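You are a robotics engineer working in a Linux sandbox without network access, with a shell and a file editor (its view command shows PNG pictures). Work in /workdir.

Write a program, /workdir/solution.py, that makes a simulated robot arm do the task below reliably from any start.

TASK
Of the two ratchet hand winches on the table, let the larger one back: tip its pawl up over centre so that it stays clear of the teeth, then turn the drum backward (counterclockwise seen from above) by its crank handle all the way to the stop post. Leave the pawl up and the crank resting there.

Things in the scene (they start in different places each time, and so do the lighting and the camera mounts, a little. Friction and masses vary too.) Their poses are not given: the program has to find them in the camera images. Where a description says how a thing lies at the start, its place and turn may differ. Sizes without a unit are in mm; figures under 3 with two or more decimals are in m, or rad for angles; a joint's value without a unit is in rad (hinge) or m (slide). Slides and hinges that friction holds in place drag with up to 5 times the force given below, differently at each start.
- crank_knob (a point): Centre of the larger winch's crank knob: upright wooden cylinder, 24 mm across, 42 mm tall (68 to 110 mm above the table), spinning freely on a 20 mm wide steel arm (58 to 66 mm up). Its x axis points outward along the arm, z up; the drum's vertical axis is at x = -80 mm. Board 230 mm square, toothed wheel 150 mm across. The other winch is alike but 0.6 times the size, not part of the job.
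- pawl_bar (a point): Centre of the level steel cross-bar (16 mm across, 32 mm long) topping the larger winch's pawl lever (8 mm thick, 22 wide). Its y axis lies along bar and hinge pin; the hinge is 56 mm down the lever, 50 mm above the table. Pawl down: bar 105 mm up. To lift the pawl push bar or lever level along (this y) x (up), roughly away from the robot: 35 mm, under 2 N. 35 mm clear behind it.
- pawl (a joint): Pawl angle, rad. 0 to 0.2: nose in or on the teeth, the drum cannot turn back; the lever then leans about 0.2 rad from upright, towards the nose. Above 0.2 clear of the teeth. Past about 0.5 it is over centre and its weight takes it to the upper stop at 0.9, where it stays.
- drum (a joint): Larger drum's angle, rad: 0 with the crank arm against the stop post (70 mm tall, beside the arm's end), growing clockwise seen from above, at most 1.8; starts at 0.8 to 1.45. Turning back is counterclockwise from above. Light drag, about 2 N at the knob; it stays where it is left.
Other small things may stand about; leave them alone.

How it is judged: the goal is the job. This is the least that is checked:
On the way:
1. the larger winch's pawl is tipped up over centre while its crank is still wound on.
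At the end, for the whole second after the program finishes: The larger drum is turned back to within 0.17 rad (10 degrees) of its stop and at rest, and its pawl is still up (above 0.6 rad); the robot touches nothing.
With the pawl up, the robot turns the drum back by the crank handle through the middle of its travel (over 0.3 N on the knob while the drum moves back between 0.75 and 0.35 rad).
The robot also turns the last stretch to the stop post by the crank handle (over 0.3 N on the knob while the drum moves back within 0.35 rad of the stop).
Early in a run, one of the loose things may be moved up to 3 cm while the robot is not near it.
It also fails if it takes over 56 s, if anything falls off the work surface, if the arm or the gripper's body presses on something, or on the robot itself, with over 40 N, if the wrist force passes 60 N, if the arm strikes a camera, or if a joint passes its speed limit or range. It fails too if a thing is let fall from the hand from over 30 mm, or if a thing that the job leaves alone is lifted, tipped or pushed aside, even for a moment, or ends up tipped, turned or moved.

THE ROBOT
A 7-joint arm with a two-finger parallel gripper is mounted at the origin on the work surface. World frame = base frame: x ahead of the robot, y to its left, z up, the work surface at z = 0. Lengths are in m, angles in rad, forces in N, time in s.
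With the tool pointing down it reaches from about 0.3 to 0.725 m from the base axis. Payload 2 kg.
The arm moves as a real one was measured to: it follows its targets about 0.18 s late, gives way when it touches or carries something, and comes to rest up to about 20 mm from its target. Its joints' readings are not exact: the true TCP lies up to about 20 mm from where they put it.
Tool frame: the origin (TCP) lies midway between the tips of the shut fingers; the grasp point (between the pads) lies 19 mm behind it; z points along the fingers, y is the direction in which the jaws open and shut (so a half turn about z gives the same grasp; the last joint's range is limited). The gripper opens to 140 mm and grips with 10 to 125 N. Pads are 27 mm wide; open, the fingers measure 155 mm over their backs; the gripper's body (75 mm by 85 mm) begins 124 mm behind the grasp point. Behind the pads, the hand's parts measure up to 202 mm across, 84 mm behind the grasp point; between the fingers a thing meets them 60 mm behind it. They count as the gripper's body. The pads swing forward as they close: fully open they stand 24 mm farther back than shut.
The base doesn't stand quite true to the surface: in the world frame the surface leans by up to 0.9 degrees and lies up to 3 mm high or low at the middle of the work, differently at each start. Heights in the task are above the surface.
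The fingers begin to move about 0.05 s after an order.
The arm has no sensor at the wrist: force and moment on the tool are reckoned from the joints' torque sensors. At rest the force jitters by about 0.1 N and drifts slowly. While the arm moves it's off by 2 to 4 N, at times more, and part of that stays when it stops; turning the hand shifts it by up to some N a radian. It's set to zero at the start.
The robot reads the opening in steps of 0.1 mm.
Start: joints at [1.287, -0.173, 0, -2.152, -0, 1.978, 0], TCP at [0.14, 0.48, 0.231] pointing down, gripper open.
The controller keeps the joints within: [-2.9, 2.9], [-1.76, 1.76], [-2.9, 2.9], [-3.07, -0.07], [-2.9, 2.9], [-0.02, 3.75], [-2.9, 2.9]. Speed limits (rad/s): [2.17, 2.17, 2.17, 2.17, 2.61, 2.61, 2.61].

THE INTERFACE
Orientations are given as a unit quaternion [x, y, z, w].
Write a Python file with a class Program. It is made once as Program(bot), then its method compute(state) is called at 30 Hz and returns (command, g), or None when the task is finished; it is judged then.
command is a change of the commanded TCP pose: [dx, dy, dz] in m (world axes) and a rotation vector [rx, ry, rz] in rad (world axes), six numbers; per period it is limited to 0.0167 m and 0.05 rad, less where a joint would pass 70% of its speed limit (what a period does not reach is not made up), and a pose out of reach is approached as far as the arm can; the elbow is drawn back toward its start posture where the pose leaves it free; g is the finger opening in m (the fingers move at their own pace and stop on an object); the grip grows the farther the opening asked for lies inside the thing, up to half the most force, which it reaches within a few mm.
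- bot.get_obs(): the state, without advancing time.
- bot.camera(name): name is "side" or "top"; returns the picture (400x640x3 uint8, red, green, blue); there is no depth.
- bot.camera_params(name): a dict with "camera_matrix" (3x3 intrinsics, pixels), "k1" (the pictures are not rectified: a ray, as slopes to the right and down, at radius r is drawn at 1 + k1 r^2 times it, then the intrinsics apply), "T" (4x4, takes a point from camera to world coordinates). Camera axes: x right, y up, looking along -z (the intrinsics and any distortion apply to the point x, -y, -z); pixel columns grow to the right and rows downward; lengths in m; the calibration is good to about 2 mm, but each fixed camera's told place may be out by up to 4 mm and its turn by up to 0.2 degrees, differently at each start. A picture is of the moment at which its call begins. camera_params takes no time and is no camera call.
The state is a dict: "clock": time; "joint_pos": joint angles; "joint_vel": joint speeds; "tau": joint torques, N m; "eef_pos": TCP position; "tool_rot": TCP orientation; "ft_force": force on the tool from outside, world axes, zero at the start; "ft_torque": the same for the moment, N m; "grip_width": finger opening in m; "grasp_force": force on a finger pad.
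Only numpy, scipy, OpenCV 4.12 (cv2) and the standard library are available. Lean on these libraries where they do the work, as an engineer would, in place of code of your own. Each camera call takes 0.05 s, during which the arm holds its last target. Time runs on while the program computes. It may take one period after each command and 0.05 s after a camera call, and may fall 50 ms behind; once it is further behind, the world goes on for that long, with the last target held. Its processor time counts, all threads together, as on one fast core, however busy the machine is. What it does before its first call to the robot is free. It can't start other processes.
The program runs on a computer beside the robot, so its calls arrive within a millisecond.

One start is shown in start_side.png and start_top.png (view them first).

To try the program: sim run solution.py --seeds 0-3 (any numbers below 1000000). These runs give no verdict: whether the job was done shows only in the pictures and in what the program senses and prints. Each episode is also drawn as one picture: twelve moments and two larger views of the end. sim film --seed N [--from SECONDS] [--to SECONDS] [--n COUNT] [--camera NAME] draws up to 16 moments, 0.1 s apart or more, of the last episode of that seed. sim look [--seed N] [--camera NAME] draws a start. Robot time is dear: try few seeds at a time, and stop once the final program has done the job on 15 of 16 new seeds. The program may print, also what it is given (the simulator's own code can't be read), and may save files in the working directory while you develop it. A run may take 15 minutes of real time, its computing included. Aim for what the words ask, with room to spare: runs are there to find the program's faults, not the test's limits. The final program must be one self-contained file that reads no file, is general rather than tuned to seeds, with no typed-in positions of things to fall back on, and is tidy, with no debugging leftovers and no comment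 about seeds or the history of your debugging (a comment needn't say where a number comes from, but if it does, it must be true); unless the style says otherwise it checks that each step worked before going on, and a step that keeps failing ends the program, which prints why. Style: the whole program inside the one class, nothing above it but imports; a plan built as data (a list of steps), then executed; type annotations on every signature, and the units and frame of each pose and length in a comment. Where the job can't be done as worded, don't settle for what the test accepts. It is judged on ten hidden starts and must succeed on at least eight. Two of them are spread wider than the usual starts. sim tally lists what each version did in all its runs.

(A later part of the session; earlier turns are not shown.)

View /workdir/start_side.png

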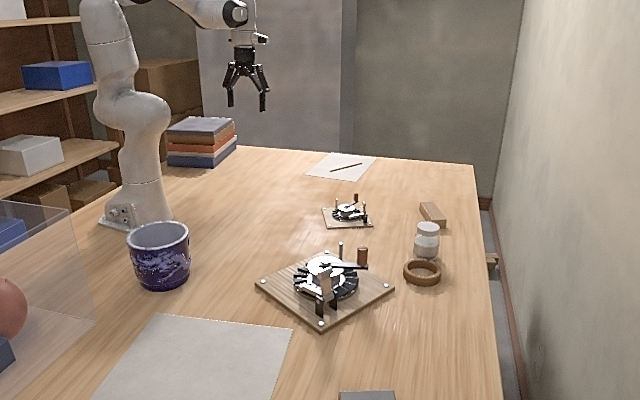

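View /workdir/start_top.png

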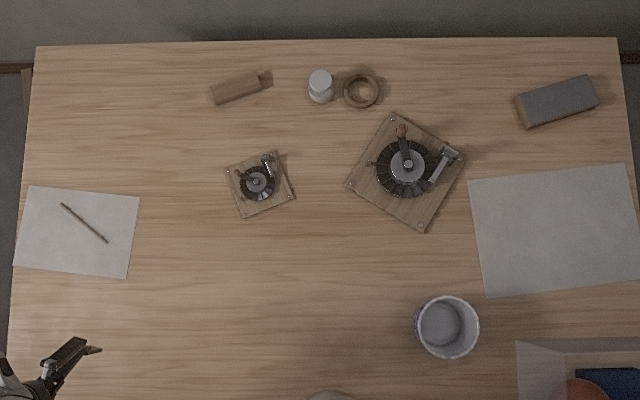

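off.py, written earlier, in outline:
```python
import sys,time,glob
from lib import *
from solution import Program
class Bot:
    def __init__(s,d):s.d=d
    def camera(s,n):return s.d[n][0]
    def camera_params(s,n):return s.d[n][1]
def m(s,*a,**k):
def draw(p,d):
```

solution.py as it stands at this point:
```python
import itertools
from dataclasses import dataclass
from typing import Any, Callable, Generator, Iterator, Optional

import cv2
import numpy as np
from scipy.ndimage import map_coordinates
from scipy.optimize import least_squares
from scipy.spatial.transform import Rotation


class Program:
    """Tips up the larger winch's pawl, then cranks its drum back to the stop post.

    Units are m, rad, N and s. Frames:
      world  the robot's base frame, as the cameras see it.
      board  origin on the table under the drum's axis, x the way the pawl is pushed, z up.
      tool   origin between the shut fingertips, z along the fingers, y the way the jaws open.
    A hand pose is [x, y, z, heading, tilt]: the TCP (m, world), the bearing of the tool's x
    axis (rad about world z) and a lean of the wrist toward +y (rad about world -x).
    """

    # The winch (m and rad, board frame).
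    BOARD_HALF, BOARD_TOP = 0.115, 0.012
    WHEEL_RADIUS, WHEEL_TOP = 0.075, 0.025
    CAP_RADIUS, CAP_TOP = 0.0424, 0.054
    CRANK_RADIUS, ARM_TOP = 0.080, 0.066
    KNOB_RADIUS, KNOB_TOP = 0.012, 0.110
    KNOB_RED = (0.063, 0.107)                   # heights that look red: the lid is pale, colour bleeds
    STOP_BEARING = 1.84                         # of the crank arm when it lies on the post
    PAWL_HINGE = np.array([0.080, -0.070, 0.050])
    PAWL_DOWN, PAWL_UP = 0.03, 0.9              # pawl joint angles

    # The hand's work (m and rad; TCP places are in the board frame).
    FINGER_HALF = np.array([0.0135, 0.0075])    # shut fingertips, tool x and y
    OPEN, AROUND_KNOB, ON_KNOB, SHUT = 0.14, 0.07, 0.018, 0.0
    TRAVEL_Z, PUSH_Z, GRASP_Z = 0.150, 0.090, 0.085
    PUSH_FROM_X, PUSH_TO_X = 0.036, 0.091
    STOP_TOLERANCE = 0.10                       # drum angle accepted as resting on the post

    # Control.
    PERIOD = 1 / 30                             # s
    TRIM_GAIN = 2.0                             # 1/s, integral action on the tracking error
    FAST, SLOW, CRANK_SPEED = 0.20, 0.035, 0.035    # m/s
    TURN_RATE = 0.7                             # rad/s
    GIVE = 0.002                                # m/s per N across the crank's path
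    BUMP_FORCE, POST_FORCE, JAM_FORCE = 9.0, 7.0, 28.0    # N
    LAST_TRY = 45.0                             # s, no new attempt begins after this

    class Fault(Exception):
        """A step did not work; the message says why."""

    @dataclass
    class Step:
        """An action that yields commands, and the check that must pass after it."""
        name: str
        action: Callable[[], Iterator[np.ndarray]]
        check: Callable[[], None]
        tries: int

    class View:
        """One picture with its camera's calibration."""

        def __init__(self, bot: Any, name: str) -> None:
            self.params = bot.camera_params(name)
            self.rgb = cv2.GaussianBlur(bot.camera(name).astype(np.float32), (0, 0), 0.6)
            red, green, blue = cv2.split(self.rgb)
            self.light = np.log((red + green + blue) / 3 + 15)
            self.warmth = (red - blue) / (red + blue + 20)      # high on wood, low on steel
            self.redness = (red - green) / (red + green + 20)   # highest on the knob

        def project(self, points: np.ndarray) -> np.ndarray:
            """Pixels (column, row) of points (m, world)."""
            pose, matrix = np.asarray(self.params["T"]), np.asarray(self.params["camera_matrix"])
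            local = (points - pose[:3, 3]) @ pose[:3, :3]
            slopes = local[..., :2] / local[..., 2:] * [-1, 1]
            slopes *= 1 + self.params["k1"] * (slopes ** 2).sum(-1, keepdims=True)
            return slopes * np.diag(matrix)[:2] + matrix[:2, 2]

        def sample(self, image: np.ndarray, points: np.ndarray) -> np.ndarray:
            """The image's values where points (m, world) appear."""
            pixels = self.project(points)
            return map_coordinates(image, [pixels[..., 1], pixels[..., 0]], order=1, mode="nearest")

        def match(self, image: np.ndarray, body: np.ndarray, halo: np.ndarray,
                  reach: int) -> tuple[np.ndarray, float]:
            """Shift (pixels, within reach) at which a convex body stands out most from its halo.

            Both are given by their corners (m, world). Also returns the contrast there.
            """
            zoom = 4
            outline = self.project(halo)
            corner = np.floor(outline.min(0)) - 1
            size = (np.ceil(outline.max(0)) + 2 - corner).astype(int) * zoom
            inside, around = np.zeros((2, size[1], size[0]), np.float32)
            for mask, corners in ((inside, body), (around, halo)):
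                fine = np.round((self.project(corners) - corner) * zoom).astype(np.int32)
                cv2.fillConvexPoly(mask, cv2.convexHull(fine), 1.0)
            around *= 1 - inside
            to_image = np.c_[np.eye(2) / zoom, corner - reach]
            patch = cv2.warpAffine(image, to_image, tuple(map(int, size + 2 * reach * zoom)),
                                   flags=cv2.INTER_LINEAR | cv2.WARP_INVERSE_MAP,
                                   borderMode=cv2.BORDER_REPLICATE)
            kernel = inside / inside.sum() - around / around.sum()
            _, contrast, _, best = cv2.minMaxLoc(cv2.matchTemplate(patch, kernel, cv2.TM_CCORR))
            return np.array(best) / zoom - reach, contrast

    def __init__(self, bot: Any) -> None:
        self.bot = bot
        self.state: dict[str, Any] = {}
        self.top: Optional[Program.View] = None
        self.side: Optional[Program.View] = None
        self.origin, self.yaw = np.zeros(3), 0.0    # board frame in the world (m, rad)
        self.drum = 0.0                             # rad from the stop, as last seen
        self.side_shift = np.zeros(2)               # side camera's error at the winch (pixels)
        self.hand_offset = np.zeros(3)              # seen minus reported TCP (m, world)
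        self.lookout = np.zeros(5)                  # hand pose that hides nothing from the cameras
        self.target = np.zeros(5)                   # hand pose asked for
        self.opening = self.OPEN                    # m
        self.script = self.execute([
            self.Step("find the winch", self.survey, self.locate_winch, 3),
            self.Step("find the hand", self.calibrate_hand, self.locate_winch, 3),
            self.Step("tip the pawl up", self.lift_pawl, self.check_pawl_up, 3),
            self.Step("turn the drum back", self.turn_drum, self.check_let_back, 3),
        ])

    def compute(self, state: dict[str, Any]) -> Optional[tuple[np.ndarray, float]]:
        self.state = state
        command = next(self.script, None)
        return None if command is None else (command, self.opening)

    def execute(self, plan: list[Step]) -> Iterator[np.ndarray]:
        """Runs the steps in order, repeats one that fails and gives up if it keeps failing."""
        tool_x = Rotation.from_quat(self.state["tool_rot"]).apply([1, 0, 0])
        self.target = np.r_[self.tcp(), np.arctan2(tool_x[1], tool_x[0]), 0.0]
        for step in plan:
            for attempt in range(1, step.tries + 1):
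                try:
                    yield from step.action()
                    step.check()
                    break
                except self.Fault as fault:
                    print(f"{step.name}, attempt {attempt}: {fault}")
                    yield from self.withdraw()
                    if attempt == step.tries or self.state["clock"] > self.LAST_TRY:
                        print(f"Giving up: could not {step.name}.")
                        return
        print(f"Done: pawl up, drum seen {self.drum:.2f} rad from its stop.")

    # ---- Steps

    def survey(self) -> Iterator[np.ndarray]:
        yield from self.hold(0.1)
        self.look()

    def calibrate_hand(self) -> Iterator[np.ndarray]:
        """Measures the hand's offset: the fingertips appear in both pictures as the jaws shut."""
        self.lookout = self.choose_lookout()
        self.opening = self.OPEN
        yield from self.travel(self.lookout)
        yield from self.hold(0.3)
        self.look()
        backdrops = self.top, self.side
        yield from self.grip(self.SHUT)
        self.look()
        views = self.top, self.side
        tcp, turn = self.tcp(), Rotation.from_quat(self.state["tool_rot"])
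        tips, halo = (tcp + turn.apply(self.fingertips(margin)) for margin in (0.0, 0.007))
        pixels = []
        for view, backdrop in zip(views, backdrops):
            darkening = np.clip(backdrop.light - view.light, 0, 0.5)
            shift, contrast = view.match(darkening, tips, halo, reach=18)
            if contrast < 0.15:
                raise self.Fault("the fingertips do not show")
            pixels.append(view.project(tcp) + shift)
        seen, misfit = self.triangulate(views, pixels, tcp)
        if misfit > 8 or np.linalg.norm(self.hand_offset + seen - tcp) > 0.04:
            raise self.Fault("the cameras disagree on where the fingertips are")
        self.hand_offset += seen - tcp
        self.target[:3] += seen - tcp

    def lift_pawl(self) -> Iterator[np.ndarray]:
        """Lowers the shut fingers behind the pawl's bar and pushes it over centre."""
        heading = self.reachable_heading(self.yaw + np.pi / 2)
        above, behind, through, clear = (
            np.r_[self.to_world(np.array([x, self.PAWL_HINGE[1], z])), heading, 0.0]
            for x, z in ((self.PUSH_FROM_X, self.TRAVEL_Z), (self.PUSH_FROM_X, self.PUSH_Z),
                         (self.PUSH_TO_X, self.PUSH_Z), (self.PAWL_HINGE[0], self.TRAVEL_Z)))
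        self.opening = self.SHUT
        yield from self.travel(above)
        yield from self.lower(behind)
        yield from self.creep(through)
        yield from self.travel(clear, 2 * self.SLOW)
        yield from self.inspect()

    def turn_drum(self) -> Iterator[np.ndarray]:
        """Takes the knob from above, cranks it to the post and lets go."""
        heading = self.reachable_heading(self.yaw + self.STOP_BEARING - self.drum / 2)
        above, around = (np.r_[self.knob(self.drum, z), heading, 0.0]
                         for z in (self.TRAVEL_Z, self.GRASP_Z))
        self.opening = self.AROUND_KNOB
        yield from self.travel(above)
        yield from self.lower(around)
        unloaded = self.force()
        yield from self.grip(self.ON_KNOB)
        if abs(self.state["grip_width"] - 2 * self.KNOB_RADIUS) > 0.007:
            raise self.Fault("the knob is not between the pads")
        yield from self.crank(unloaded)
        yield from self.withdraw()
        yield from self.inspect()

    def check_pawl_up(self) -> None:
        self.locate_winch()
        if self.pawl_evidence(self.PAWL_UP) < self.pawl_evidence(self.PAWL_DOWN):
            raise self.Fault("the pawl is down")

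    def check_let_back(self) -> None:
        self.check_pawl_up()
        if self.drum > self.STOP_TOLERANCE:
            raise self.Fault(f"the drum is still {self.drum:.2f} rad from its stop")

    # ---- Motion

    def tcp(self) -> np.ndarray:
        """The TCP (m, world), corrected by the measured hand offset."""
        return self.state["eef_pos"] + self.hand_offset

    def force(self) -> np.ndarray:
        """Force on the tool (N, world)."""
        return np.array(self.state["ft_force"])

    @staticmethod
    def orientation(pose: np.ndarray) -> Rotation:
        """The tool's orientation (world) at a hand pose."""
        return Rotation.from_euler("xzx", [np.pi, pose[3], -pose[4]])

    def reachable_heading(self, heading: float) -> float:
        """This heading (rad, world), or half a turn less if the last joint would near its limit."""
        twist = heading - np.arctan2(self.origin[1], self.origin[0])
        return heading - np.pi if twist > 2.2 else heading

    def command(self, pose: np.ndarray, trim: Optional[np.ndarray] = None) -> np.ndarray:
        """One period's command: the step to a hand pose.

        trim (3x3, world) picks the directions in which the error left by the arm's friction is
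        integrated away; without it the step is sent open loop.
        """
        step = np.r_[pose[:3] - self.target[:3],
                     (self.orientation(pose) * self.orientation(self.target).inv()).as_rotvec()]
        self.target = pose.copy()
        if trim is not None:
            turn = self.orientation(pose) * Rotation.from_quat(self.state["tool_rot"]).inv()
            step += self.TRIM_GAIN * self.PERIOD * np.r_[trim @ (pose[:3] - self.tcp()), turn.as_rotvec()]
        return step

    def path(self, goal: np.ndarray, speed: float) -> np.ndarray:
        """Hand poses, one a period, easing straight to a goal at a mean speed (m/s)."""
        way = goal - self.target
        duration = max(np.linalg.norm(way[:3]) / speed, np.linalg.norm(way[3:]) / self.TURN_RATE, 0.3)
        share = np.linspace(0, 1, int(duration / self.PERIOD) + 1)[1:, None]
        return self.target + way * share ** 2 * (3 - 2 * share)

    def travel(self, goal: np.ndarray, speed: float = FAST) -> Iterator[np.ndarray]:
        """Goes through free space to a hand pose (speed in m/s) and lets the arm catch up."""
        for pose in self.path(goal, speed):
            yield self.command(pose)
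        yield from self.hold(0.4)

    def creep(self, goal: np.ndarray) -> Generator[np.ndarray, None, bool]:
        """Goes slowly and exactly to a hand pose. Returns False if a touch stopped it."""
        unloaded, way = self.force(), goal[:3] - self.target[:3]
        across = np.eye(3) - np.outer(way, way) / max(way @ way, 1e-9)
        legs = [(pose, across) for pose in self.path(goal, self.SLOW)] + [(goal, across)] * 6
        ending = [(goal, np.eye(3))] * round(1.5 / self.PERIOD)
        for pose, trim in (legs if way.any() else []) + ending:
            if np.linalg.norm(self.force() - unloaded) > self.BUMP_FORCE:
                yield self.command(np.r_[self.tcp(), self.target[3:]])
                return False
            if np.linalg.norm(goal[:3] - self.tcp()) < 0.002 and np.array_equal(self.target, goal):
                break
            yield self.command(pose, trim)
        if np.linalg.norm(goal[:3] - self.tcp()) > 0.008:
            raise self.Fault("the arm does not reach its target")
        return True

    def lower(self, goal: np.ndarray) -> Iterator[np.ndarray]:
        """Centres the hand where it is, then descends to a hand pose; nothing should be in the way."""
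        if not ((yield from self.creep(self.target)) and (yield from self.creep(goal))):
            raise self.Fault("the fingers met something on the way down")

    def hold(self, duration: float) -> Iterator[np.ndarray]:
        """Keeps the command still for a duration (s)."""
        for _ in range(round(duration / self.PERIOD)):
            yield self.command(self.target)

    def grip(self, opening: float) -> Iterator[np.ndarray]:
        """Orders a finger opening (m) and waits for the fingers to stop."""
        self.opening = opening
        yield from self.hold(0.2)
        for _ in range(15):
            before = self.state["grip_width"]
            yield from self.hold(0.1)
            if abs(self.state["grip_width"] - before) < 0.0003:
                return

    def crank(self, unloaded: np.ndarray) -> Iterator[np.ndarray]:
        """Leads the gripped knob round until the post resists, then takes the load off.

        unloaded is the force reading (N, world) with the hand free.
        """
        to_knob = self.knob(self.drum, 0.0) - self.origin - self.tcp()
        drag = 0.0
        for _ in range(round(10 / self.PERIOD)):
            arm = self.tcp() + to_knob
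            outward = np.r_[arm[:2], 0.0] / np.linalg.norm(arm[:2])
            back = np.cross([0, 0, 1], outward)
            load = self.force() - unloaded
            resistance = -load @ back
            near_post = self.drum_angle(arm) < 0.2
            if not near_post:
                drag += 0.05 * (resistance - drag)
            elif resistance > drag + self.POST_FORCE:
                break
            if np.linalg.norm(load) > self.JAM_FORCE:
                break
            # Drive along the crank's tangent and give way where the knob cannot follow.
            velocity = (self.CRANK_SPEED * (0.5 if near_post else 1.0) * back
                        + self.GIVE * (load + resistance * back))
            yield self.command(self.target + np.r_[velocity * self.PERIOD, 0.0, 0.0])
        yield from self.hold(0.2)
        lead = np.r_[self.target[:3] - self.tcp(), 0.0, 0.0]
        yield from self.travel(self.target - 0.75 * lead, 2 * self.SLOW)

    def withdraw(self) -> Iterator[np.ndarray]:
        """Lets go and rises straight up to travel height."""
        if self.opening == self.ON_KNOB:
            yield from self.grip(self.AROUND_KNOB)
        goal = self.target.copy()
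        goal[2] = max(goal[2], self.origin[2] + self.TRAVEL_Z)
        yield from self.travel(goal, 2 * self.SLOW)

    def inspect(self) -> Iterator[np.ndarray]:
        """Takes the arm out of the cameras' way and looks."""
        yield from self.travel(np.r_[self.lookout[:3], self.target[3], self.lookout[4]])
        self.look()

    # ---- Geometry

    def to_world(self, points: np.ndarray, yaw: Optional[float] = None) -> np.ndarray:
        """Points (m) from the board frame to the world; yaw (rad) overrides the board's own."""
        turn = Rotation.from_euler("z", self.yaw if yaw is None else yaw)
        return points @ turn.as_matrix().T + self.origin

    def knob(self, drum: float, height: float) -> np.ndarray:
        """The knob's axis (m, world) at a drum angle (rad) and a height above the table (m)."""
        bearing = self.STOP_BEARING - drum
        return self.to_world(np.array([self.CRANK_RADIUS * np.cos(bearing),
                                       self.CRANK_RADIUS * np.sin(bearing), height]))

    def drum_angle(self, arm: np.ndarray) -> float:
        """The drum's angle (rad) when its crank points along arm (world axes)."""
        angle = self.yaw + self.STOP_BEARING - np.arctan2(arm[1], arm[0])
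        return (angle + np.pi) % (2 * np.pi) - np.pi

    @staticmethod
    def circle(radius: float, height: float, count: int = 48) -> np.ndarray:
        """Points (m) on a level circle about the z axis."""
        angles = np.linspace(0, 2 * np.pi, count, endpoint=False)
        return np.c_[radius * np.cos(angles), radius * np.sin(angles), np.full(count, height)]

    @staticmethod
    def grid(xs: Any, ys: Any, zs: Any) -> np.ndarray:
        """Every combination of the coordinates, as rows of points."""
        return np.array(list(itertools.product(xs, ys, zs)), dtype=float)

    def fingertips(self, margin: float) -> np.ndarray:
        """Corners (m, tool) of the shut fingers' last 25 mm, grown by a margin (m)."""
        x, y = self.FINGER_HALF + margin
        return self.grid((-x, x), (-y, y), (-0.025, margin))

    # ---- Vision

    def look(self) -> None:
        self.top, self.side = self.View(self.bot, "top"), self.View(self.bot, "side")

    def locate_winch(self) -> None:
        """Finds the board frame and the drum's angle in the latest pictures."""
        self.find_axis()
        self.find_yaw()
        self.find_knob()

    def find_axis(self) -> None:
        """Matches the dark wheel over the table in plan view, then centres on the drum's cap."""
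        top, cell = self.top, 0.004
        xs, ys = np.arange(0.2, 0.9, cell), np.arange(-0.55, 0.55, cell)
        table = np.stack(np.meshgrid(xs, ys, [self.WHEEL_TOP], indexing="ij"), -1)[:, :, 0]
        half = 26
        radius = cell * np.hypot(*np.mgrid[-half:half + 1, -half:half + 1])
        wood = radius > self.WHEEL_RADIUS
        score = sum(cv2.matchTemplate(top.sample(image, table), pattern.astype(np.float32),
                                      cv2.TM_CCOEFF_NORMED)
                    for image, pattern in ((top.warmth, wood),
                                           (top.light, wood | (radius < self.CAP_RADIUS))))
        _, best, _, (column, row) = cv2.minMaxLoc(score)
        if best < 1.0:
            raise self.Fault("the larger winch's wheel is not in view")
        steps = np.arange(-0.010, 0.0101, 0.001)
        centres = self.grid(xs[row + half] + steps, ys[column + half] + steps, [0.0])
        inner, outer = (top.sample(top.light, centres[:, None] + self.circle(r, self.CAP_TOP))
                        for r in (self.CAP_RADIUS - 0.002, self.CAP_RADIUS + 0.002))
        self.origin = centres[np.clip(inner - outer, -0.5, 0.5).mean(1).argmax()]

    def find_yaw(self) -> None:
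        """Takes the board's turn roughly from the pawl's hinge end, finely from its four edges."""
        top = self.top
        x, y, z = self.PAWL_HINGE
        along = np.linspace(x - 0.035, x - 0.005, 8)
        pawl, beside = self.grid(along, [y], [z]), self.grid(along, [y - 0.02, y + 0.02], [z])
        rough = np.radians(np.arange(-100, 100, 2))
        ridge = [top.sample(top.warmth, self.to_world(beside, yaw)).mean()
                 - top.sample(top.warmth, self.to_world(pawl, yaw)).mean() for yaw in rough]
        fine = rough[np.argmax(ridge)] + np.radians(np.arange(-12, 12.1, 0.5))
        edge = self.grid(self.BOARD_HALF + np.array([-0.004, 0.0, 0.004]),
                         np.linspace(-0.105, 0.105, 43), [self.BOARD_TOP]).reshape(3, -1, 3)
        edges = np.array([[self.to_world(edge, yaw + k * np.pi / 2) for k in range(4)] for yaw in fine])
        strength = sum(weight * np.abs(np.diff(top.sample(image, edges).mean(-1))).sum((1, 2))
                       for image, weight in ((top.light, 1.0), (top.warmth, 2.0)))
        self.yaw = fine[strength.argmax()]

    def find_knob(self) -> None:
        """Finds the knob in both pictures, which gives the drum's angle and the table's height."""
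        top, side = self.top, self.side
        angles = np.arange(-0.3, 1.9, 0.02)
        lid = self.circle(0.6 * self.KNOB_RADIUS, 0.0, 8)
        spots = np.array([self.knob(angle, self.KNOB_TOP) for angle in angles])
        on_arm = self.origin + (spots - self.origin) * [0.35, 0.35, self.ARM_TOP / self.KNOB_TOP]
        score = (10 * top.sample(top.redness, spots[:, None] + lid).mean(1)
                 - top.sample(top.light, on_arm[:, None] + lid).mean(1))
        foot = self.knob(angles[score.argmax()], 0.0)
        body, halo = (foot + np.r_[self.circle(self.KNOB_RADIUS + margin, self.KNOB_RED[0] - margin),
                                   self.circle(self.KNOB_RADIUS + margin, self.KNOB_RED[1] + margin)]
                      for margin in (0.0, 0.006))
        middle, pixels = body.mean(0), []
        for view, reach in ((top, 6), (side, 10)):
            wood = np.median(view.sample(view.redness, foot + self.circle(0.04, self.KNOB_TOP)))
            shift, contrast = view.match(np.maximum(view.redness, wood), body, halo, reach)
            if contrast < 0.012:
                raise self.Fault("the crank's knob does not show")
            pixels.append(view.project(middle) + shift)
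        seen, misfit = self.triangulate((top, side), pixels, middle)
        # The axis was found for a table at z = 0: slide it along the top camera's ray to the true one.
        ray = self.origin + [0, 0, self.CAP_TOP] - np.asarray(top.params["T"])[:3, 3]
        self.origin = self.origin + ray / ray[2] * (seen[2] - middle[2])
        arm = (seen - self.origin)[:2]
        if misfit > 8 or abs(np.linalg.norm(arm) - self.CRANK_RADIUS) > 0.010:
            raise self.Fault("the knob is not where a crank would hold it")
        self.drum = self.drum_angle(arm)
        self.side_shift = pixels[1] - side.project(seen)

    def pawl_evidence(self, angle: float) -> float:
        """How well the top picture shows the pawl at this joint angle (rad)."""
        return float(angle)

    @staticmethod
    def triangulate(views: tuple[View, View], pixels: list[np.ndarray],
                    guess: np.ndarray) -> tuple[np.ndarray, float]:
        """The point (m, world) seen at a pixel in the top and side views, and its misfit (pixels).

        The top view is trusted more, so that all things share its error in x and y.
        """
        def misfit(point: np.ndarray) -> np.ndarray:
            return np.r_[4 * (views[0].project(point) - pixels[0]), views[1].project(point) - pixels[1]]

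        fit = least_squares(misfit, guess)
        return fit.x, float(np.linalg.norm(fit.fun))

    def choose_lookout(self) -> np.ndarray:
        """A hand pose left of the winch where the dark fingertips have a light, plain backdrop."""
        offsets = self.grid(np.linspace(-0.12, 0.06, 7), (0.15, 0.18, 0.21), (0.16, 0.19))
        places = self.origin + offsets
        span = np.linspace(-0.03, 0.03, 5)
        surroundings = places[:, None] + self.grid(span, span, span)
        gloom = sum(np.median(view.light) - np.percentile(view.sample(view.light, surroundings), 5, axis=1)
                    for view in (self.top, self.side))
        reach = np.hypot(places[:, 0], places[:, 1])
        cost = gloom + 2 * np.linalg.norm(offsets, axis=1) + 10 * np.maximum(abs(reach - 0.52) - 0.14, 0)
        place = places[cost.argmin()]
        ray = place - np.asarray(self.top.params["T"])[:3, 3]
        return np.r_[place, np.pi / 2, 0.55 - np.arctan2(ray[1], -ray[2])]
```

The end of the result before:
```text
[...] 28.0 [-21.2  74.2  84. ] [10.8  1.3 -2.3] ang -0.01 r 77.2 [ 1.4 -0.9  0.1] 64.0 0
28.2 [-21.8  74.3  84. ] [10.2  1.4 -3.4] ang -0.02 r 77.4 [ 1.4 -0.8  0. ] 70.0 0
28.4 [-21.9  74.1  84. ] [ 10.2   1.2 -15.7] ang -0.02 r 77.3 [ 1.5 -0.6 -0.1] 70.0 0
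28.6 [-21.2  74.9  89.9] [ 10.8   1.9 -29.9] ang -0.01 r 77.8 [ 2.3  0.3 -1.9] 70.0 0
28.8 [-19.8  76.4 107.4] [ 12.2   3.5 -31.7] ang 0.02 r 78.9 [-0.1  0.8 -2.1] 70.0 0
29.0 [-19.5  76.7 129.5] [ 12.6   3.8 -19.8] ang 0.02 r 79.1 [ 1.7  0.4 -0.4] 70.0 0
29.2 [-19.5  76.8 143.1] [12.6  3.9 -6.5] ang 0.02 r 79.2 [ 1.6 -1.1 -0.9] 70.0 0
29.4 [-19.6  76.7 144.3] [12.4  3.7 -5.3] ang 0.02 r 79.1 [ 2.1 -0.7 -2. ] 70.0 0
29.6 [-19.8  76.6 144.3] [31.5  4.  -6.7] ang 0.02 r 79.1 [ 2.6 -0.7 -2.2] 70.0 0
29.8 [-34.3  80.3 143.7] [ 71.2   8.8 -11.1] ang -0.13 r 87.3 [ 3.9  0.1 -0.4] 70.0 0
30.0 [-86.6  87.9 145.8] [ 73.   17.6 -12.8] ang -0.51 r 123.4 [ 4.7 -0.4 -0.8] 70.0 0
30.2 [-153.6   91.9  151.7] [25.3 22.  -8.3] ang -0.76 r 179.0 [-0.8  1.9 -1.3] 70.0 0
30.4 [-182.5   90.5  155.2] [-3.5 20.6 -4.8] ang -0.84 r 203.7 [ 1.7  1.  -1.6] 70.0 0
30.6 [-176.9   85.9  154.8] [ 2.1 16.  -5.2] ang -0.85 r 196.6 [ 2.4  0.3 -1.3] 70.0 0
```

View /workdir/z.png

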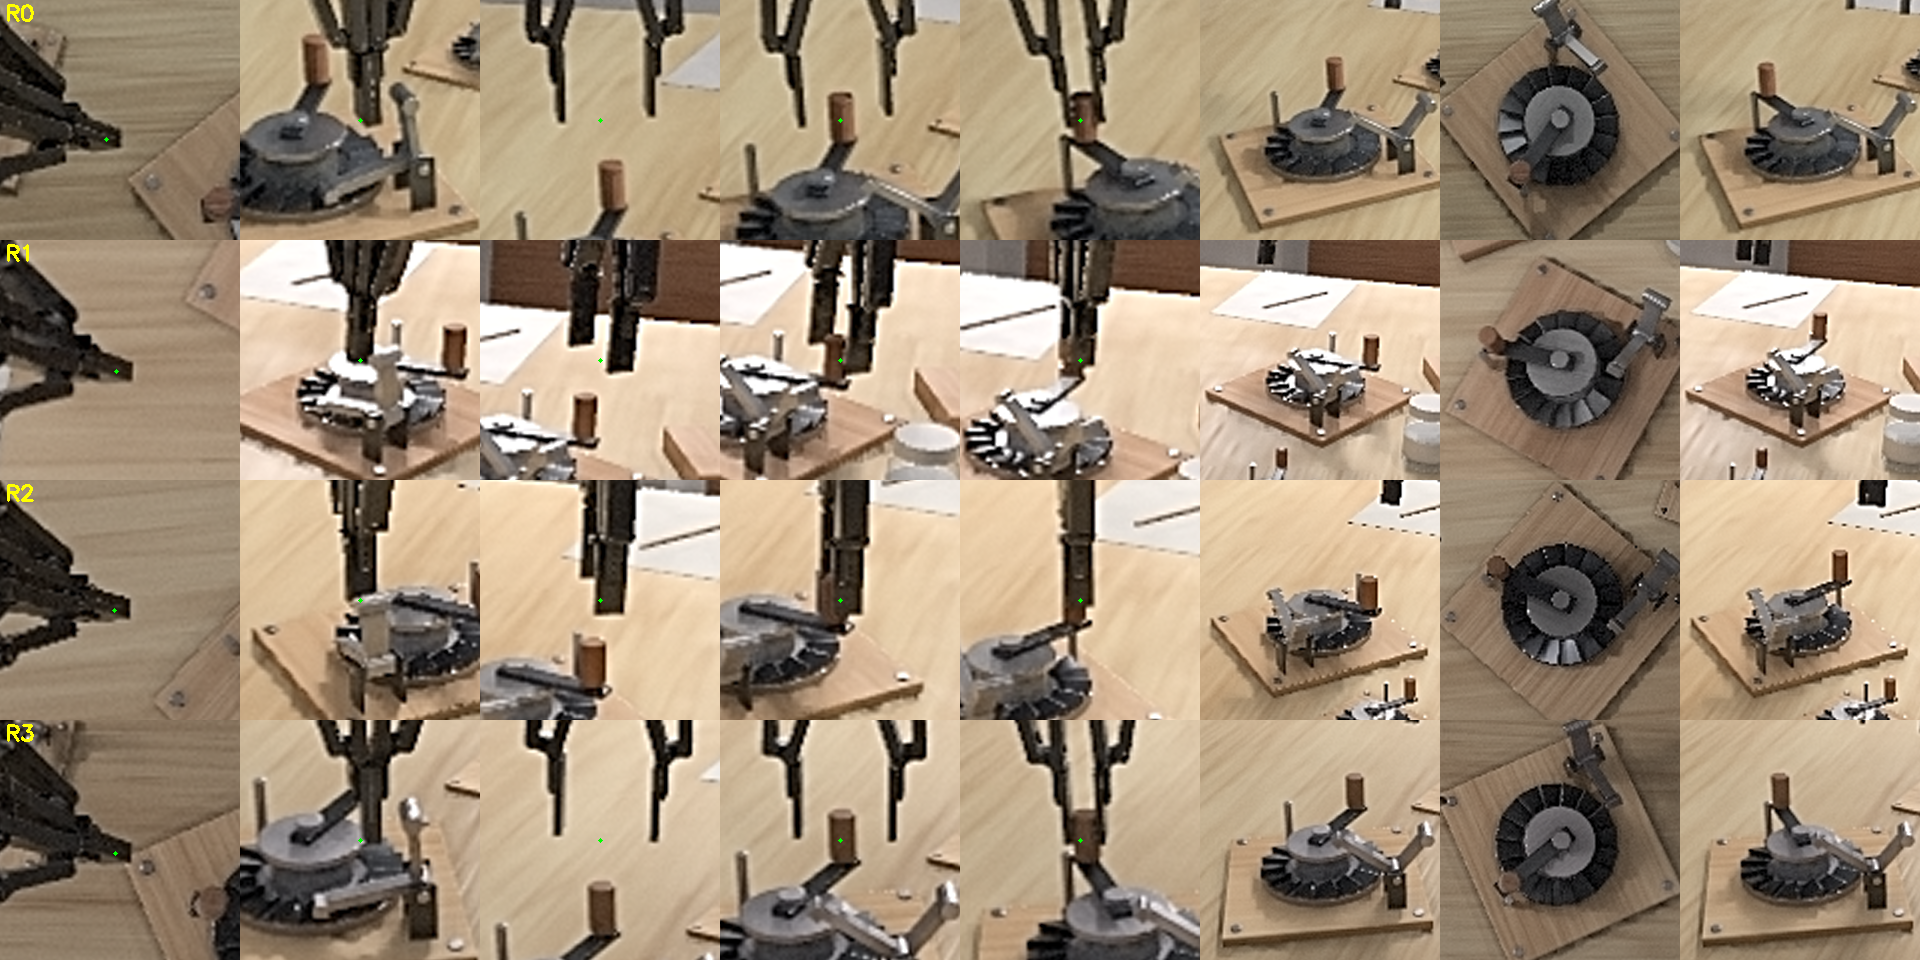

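```bash
cd /workdir; python3 - <<'E'
s=open('solution.py').read()
a=s.index("    def pawl_evidence");b=s.index("    @staticmethod\n    def triangulate")
s=s[:a]+'''    def raised_bar_contrast(self) -> float:
        """How clearly both cameras show something new where the raised pawl holds its bar."""
        lean = self.LEVER_LEAN_UP
        centre = self.PAWL_HINGE + self.LEVER_LENGTH * np.array([np.sin(lean), 0, np.cos(lean)])
        bar, halo = (self.to_world(centre + self.grid(*[(-h, h) for h in self.BAR_HALF + margin]))
                     for margin in (0.0, 0.008))
        contrasts = []
        for now, before in zip((self.top, self.side), self.pawl_down_views):
            change = np.hypot(now.light - before.light, 3 * (now.warmth - before.warmth))
            contrasts.append(now.match(np.minimum(change, 0.4), bar, halo, reach=3)[1])
        return float(np.mean(contrasts))

'''+s[b:]
s=s.replace("""    PAWL_DOWN, PAWL_UP = 0.03, 0.9              # pawl joint angles
""","""    LEVER_LENGTH, LEVER_LEAN_UP = 0.056, 0.7    # hinge to bar; lean from upright with the pawl up
    BAR_HALF = np.array([0.007, 0.016, 0.007])  # a box standing in for the round cross-bar
""")
s=s.replace("self.pawl_evidence(self.PAWL_UP) < self.pawl_evidence(self.PAWL_DOWN)","self.raised_bar_contrast() < 0.08")
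s=s.replace("        self.origin, self.yaw = np","        self.pawl_down_views: tuple[Program.View, ...] = ()\n        self.origin, self.yaw = np")
s=s.replace("        views = self.top, self.side\n","        views = self.pawl_down_views = self.top, self.side\n")
open('solution.py','w').write(s)
E
cat > d.py <<'E'
from off import *
from scipy.spatial.transform import Rotation
import solution
for f in sys.argv[1:]:
    r=pickle.load(open(f,'rb'));S=r['shots']
    def V(im,n):return Program.View(Bot({n:(im,r['cam'][n])}),n)
    def views(k):return V(S[k][1],'top'),V(S[k+1][1],'side')
    p=Program(None);k,p.origin,p.yaw,p.drum=r['loc'][1];p.pawl_down_views=views(k-2);out=[]
    for j in [0]+[l[0]-2 for l in r['loc'][2:]]:
        p.top,p.side=views(j);M.clear();p.raised_bar_contrast();out.append([m[1] for m in M])
    p.top,p.side=views(k-2);p.locate_winch()
    res=[]
    tag,im,st,tcp,tg=r['ex'][0];v=V(im,'side');turn=Rotation.from_quat(st['tool_rot'])
    tips, halo = (tcp + turn.apply(p.fingertips(m)) for m in (0.0, 0.007))
    sh,c=v.match(np.clip(p.side.light-v.light,0,.5),tips,halo,10)
    # calibration residuals
    b=views(k-4);vs=views(k-2);st=S[k-1][2];turn=Rotation.from_quat(st['tool_rot']);t=st['eef_pos']+r['log'][-1]['tcp']-r['log'][-1]['eef_pos']
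    tips, halo = (t + turn.apply(p.fingertips(m)) for m in (0.0, 0.007))
    cal=[x.match(np.clip(y.light-x.light,0,.5),tips,halo,10) for x,y in zip(vs,b)]
    log=r['log'];end=[l for l in log if l['g']==.018]
    cr=[e for e in r['ex'] if e[0]=='cranked'];q=cr[-1][3]-p.origin if cr else np.zeros(3)
    print(f[5:-4],'pawl',out,'| side shift',p.side_shift,'cal',cal[1][0],'%.2f %.2f'%(cal[0][1],cal[1][1]),'hover-shift',sh-p.side_shift,'%.2f'%c,'| end r %.1f a %.2f'%(np.hypot(*q[:2])*1e3,p.drum_angle(q)))
E
python3 d.py data/R*.pkl
```

```text
R0 pawl [[0.005, 0.005], [0.234, 0.231], [0.233, 0.239]] | side shift [ 0.4 -0.1] cal [0.2 0. ] 0.34 0.39 hover-shift [ 2.9 -0.4] 0.40 | end r 81.7 a -0.01
R1 pawl [[0.005, 0.005], [0.216, 0.156], [0.129, 0.055]] | side shift [-1.2  0.4] cal [-1.5  0.2] 0.32 0.38 hover-shift [ 0.9 -0.1] 0.40 | end r 78.4 a 0.02
R12 pawl [[0.004, -0.002], [0.227, 0.195], [0.225, 0.15]] | side shift [-1.8  0.4] cal [-2.2  0.8] 0.34 0.37 hover-shift [ 2.8 -1.2] 0.38 | end r 87.2 a 0.02
R2 pawl [[0.035, 0.015], [0.199, 0.102], [0.173, 0.053]] | side shift [-1.5  0.3] cal [-1.5  0.5] 0.33 0.40 hover-shift [ 2.2 -0.8] 0.41 | end r 81.4 a 0.01
R3 pawl [[0.007, 0.003], [0.221, 0.249], [0.225, 0.244]] | side shift [-0.2  0. ] cal [0.2 0. ] 0.32 0.40 hover-shift [  4.2 -10. ] 0.26 | end r 83.8 a -0.04
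```

```bash
cd /workdir; python3 - <<'E'
s=open('solution.py').read()
a=s.index("    def calibrate_hand");b=s.index("    def lift_pawl")
s=s[:a]+'''    def calibrate_hand(self) -> Iterator[np.ndarray]:
        """Measures the offset between the true and the reported TCP.

        The wrist hides an upright hand from the top camera, so y is measured with the hand
        tilted. The offset changes with posture, so x and z are then measured upright.
        """
        self.opening = self.OPEN
        self.lookout = self.choose_lookout()
        yield from self.travel(self.lookout)
        yield from self.hold(0.3)
        self.look()
        self.locate_winch()
        backdrops = self.pawl_down_views = self.top, self.side
        yield from self.grip(self.SHUT)
        self.look()
        pixels = [self.find_fingertips(self.top, backdrops[0]),
                  self.find_fingertips(self.side, backdrops[1]) - self.side_shift]
        seen, misfit = self.triangulate(pixels, self.tcp())
        if misfit > 6:
            raise self.Fault("the cameras disagree on where the fingertips are")
        self.correct_hand(seen - self.tcp(), 0.04)

        yield from self.travel(np.r_[self.target[:4], 0.0])
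        yield from self.hold(0.2)
        self.look()
        pixel = self.find_fingertips(self.side, backdrops[1]) - self.side_shift
        here = self.side.project(self.tcp())
        nudges = np.array([[0.001, 0, 0], [0, 0, 0.001]])
        slopes = self.side.project(self.tcp() + nudges) - here
        self.correct_hand(np.linalg.solve(slopes.T, pixel - here) @ nudges, 0.015)

'''+s[b:]
s=s.replace("""    def force(self)""",'''    def correct_hand(self, correction: np.ndarray, limit: float) -> None:
        """Adds a correction (m, world) to the hand offset, unless it is beyond belief (limit, m)."""
        if np.linalg.norm(correction) > limit:
            raise self.Fault("the fingertips are seen too far from where the joints put them")
        self.hand_offset += correction
        self.target[:3] += correction

    def force(self)''')
s=s.replace("""    def raised_bar_contrast""",'''    def find_fingertips(self, view: View, backdrop: View) -> np.ndarray:
        """The TCP's pixel: where the shut fingers darken a picture taken with them open."""
        turn = Rotation.from_quat(self.state["tool_rot"])
        tips, halo = (self.tcp() + turn.apply(self.fingertips(margin)) for margin in (0.0, 0.007))
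        shift, contrast = view.match(np.clip(backdrop.light - view.light, 0, 0.5), tips, halo, reach=18)
        if contrast < 0.2:
            raise self.Fault("the fingertips do not show")
        return view.project(self.tcp()) + shift

    def raised_bar_contrast''')
a=s.index("    @staticmethod\n    def triangulate");b=s.index("        fit = least")
s=s[:a]+'''    def triangulate(self, pixels: list[np.ndarray], guess: np.ndarray) -> tuple[np.ndarray, float]:
        """The point (m, world) seen at a pixel in the top and side views, and its misfit (pixels).

        The top view is trusted more, so that all things share its error in x and y.
        """
        def misfit(point: np.ndarray) -> np.ndarray:
            return np.r_[4 * (self.top.project(point) - pixels[0]), self.side.project(point) - pixels[1]]

'''+s[b:]
s=s.replace("self.triangulate((top, side), pixels, middle)","self.triangulate(pixels, middle)")
s=s.replace("""            change = np.hypot(now.light - before.light, 3 * (now.warmth - before.warmth))
""","""            brighter = now.light - before.light
            brighter -= np.median(now.sample(brighter, bar.mean(0) + self.circle(0.03, 0.0)))  # shadows
            change = np.hypot(brighter, 3 * (now.warmth - before.warmth))
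""")
open('solution.py','w').write(s)
E
python3 d.py data/R*.pkl | cut -c1-80; sed -n 95,135p solution.py
```

```text
R0 pawl [[0.001, 0.008], [0.237, 0.235], [0.236, 0.24]] | side shift [ 0.4 -0.1]
R1 pawl [[0.003, 0.001], [0.216, 0.155], [0.17, 0.048]] | side shift [-1.2  0.4]
R12 pawl [[0.0, -0.001], [0.225, 0.195], [0.224, 0.153]] | side shift [-1.8  0.4
R2 pawl [[0.034, 0.011], [0.196, 0.097], [0.174, 0.041]] | side shift [-1.5  0.3
R3 pawl [[0.003, -0.0], [0.223, 0.246], [0.225, 0.243]] | side shift [-0.2  0. ]
            size = (np.ceil(outline.max(0)) + 2 - corner).astype(int) * zoom
            inside, around = np.zeros((2, size[1], size[0]), np.float32)
            for mask, corners in ((inside, body), (around, halo)):
                fine = np.round((self.project(corners) - corner) * zoom).astype(np.int32)
                cv2.fillConvexPoly(mask, cv2.convexHull(fine), 1.0)
            around *= 1 - inside
            to_image = np.c_[np.eye(2) / zoom, corner - reach]
            patch = cv2.warpAffine(image, to_image, tuple(map(int, size + 2 * reach * zoom)),
                                   flags=cv2.INTER_LINEAR | cv2.WARP_INVERSE_MAP,
                                   borderMode=cv2.BORDER_REPLICATE)
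            kernel = inside / inside.sum() - around / around.sum()
            _, contrast, _, best = cv2.minMaxLoc(cv2.matchTemplate(patch, kernel, cv2.TM_CCORR))
            return np.array(best) / zoom - reach, contrast

    def __init__(self, bot: Any) -> None:
        self.bot = bot
        self.state: dict[str, Any] = {}
        self.top: Optional[Program.View] = None
        self.side: Optional[Program.View] = None
        self.pawl_down_views: tuple[Program.View, ...] = ()
        self.origin, self.yaw = np.zeros(3), 0.0    # board frame in the world (m, rad)
        self.drum = 0.0                             # rad from the stop, as last seen
        self.side_shift = np.zeros(2)               # side camera's error at the winch (pixels)
        self.hand_offset = np.zeros(3)              # seen minus reported TCP (m, world)
        self.lookout = np.zeros(5)                  # hand pose that hides nothing from the cameras
        self.target = np.zeros(5)                   # hand pose asked for
        self.opening = self.OPEN                    # m
        self.script = self.execute([
            self.Step("find the winch", self.survey, self.locate_winch, 3),
            self.Step("find the hand", self.calibrate_hand, self.locate_winch, 3),
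            self.Step("tip the pawl up", self.lift_pawl, self.check_pawl_up, 3),
            self.Step("turn the drum back", self.turn_drum, self.check_let_back, 3),
        ])

    def compute(self, state: dict[str, Any]) -> Optional[tuple[np.ndarray, float]]:
        self.state = state
        command = next(self.script, None)
        return None if command is None else (command, self.opening)

    def execute(self, plan: list[Step]) -> Iterator[np.ndarray]:
        """Runs the steps in order, repeats one that fails and gives up if it keeps failing."""
```

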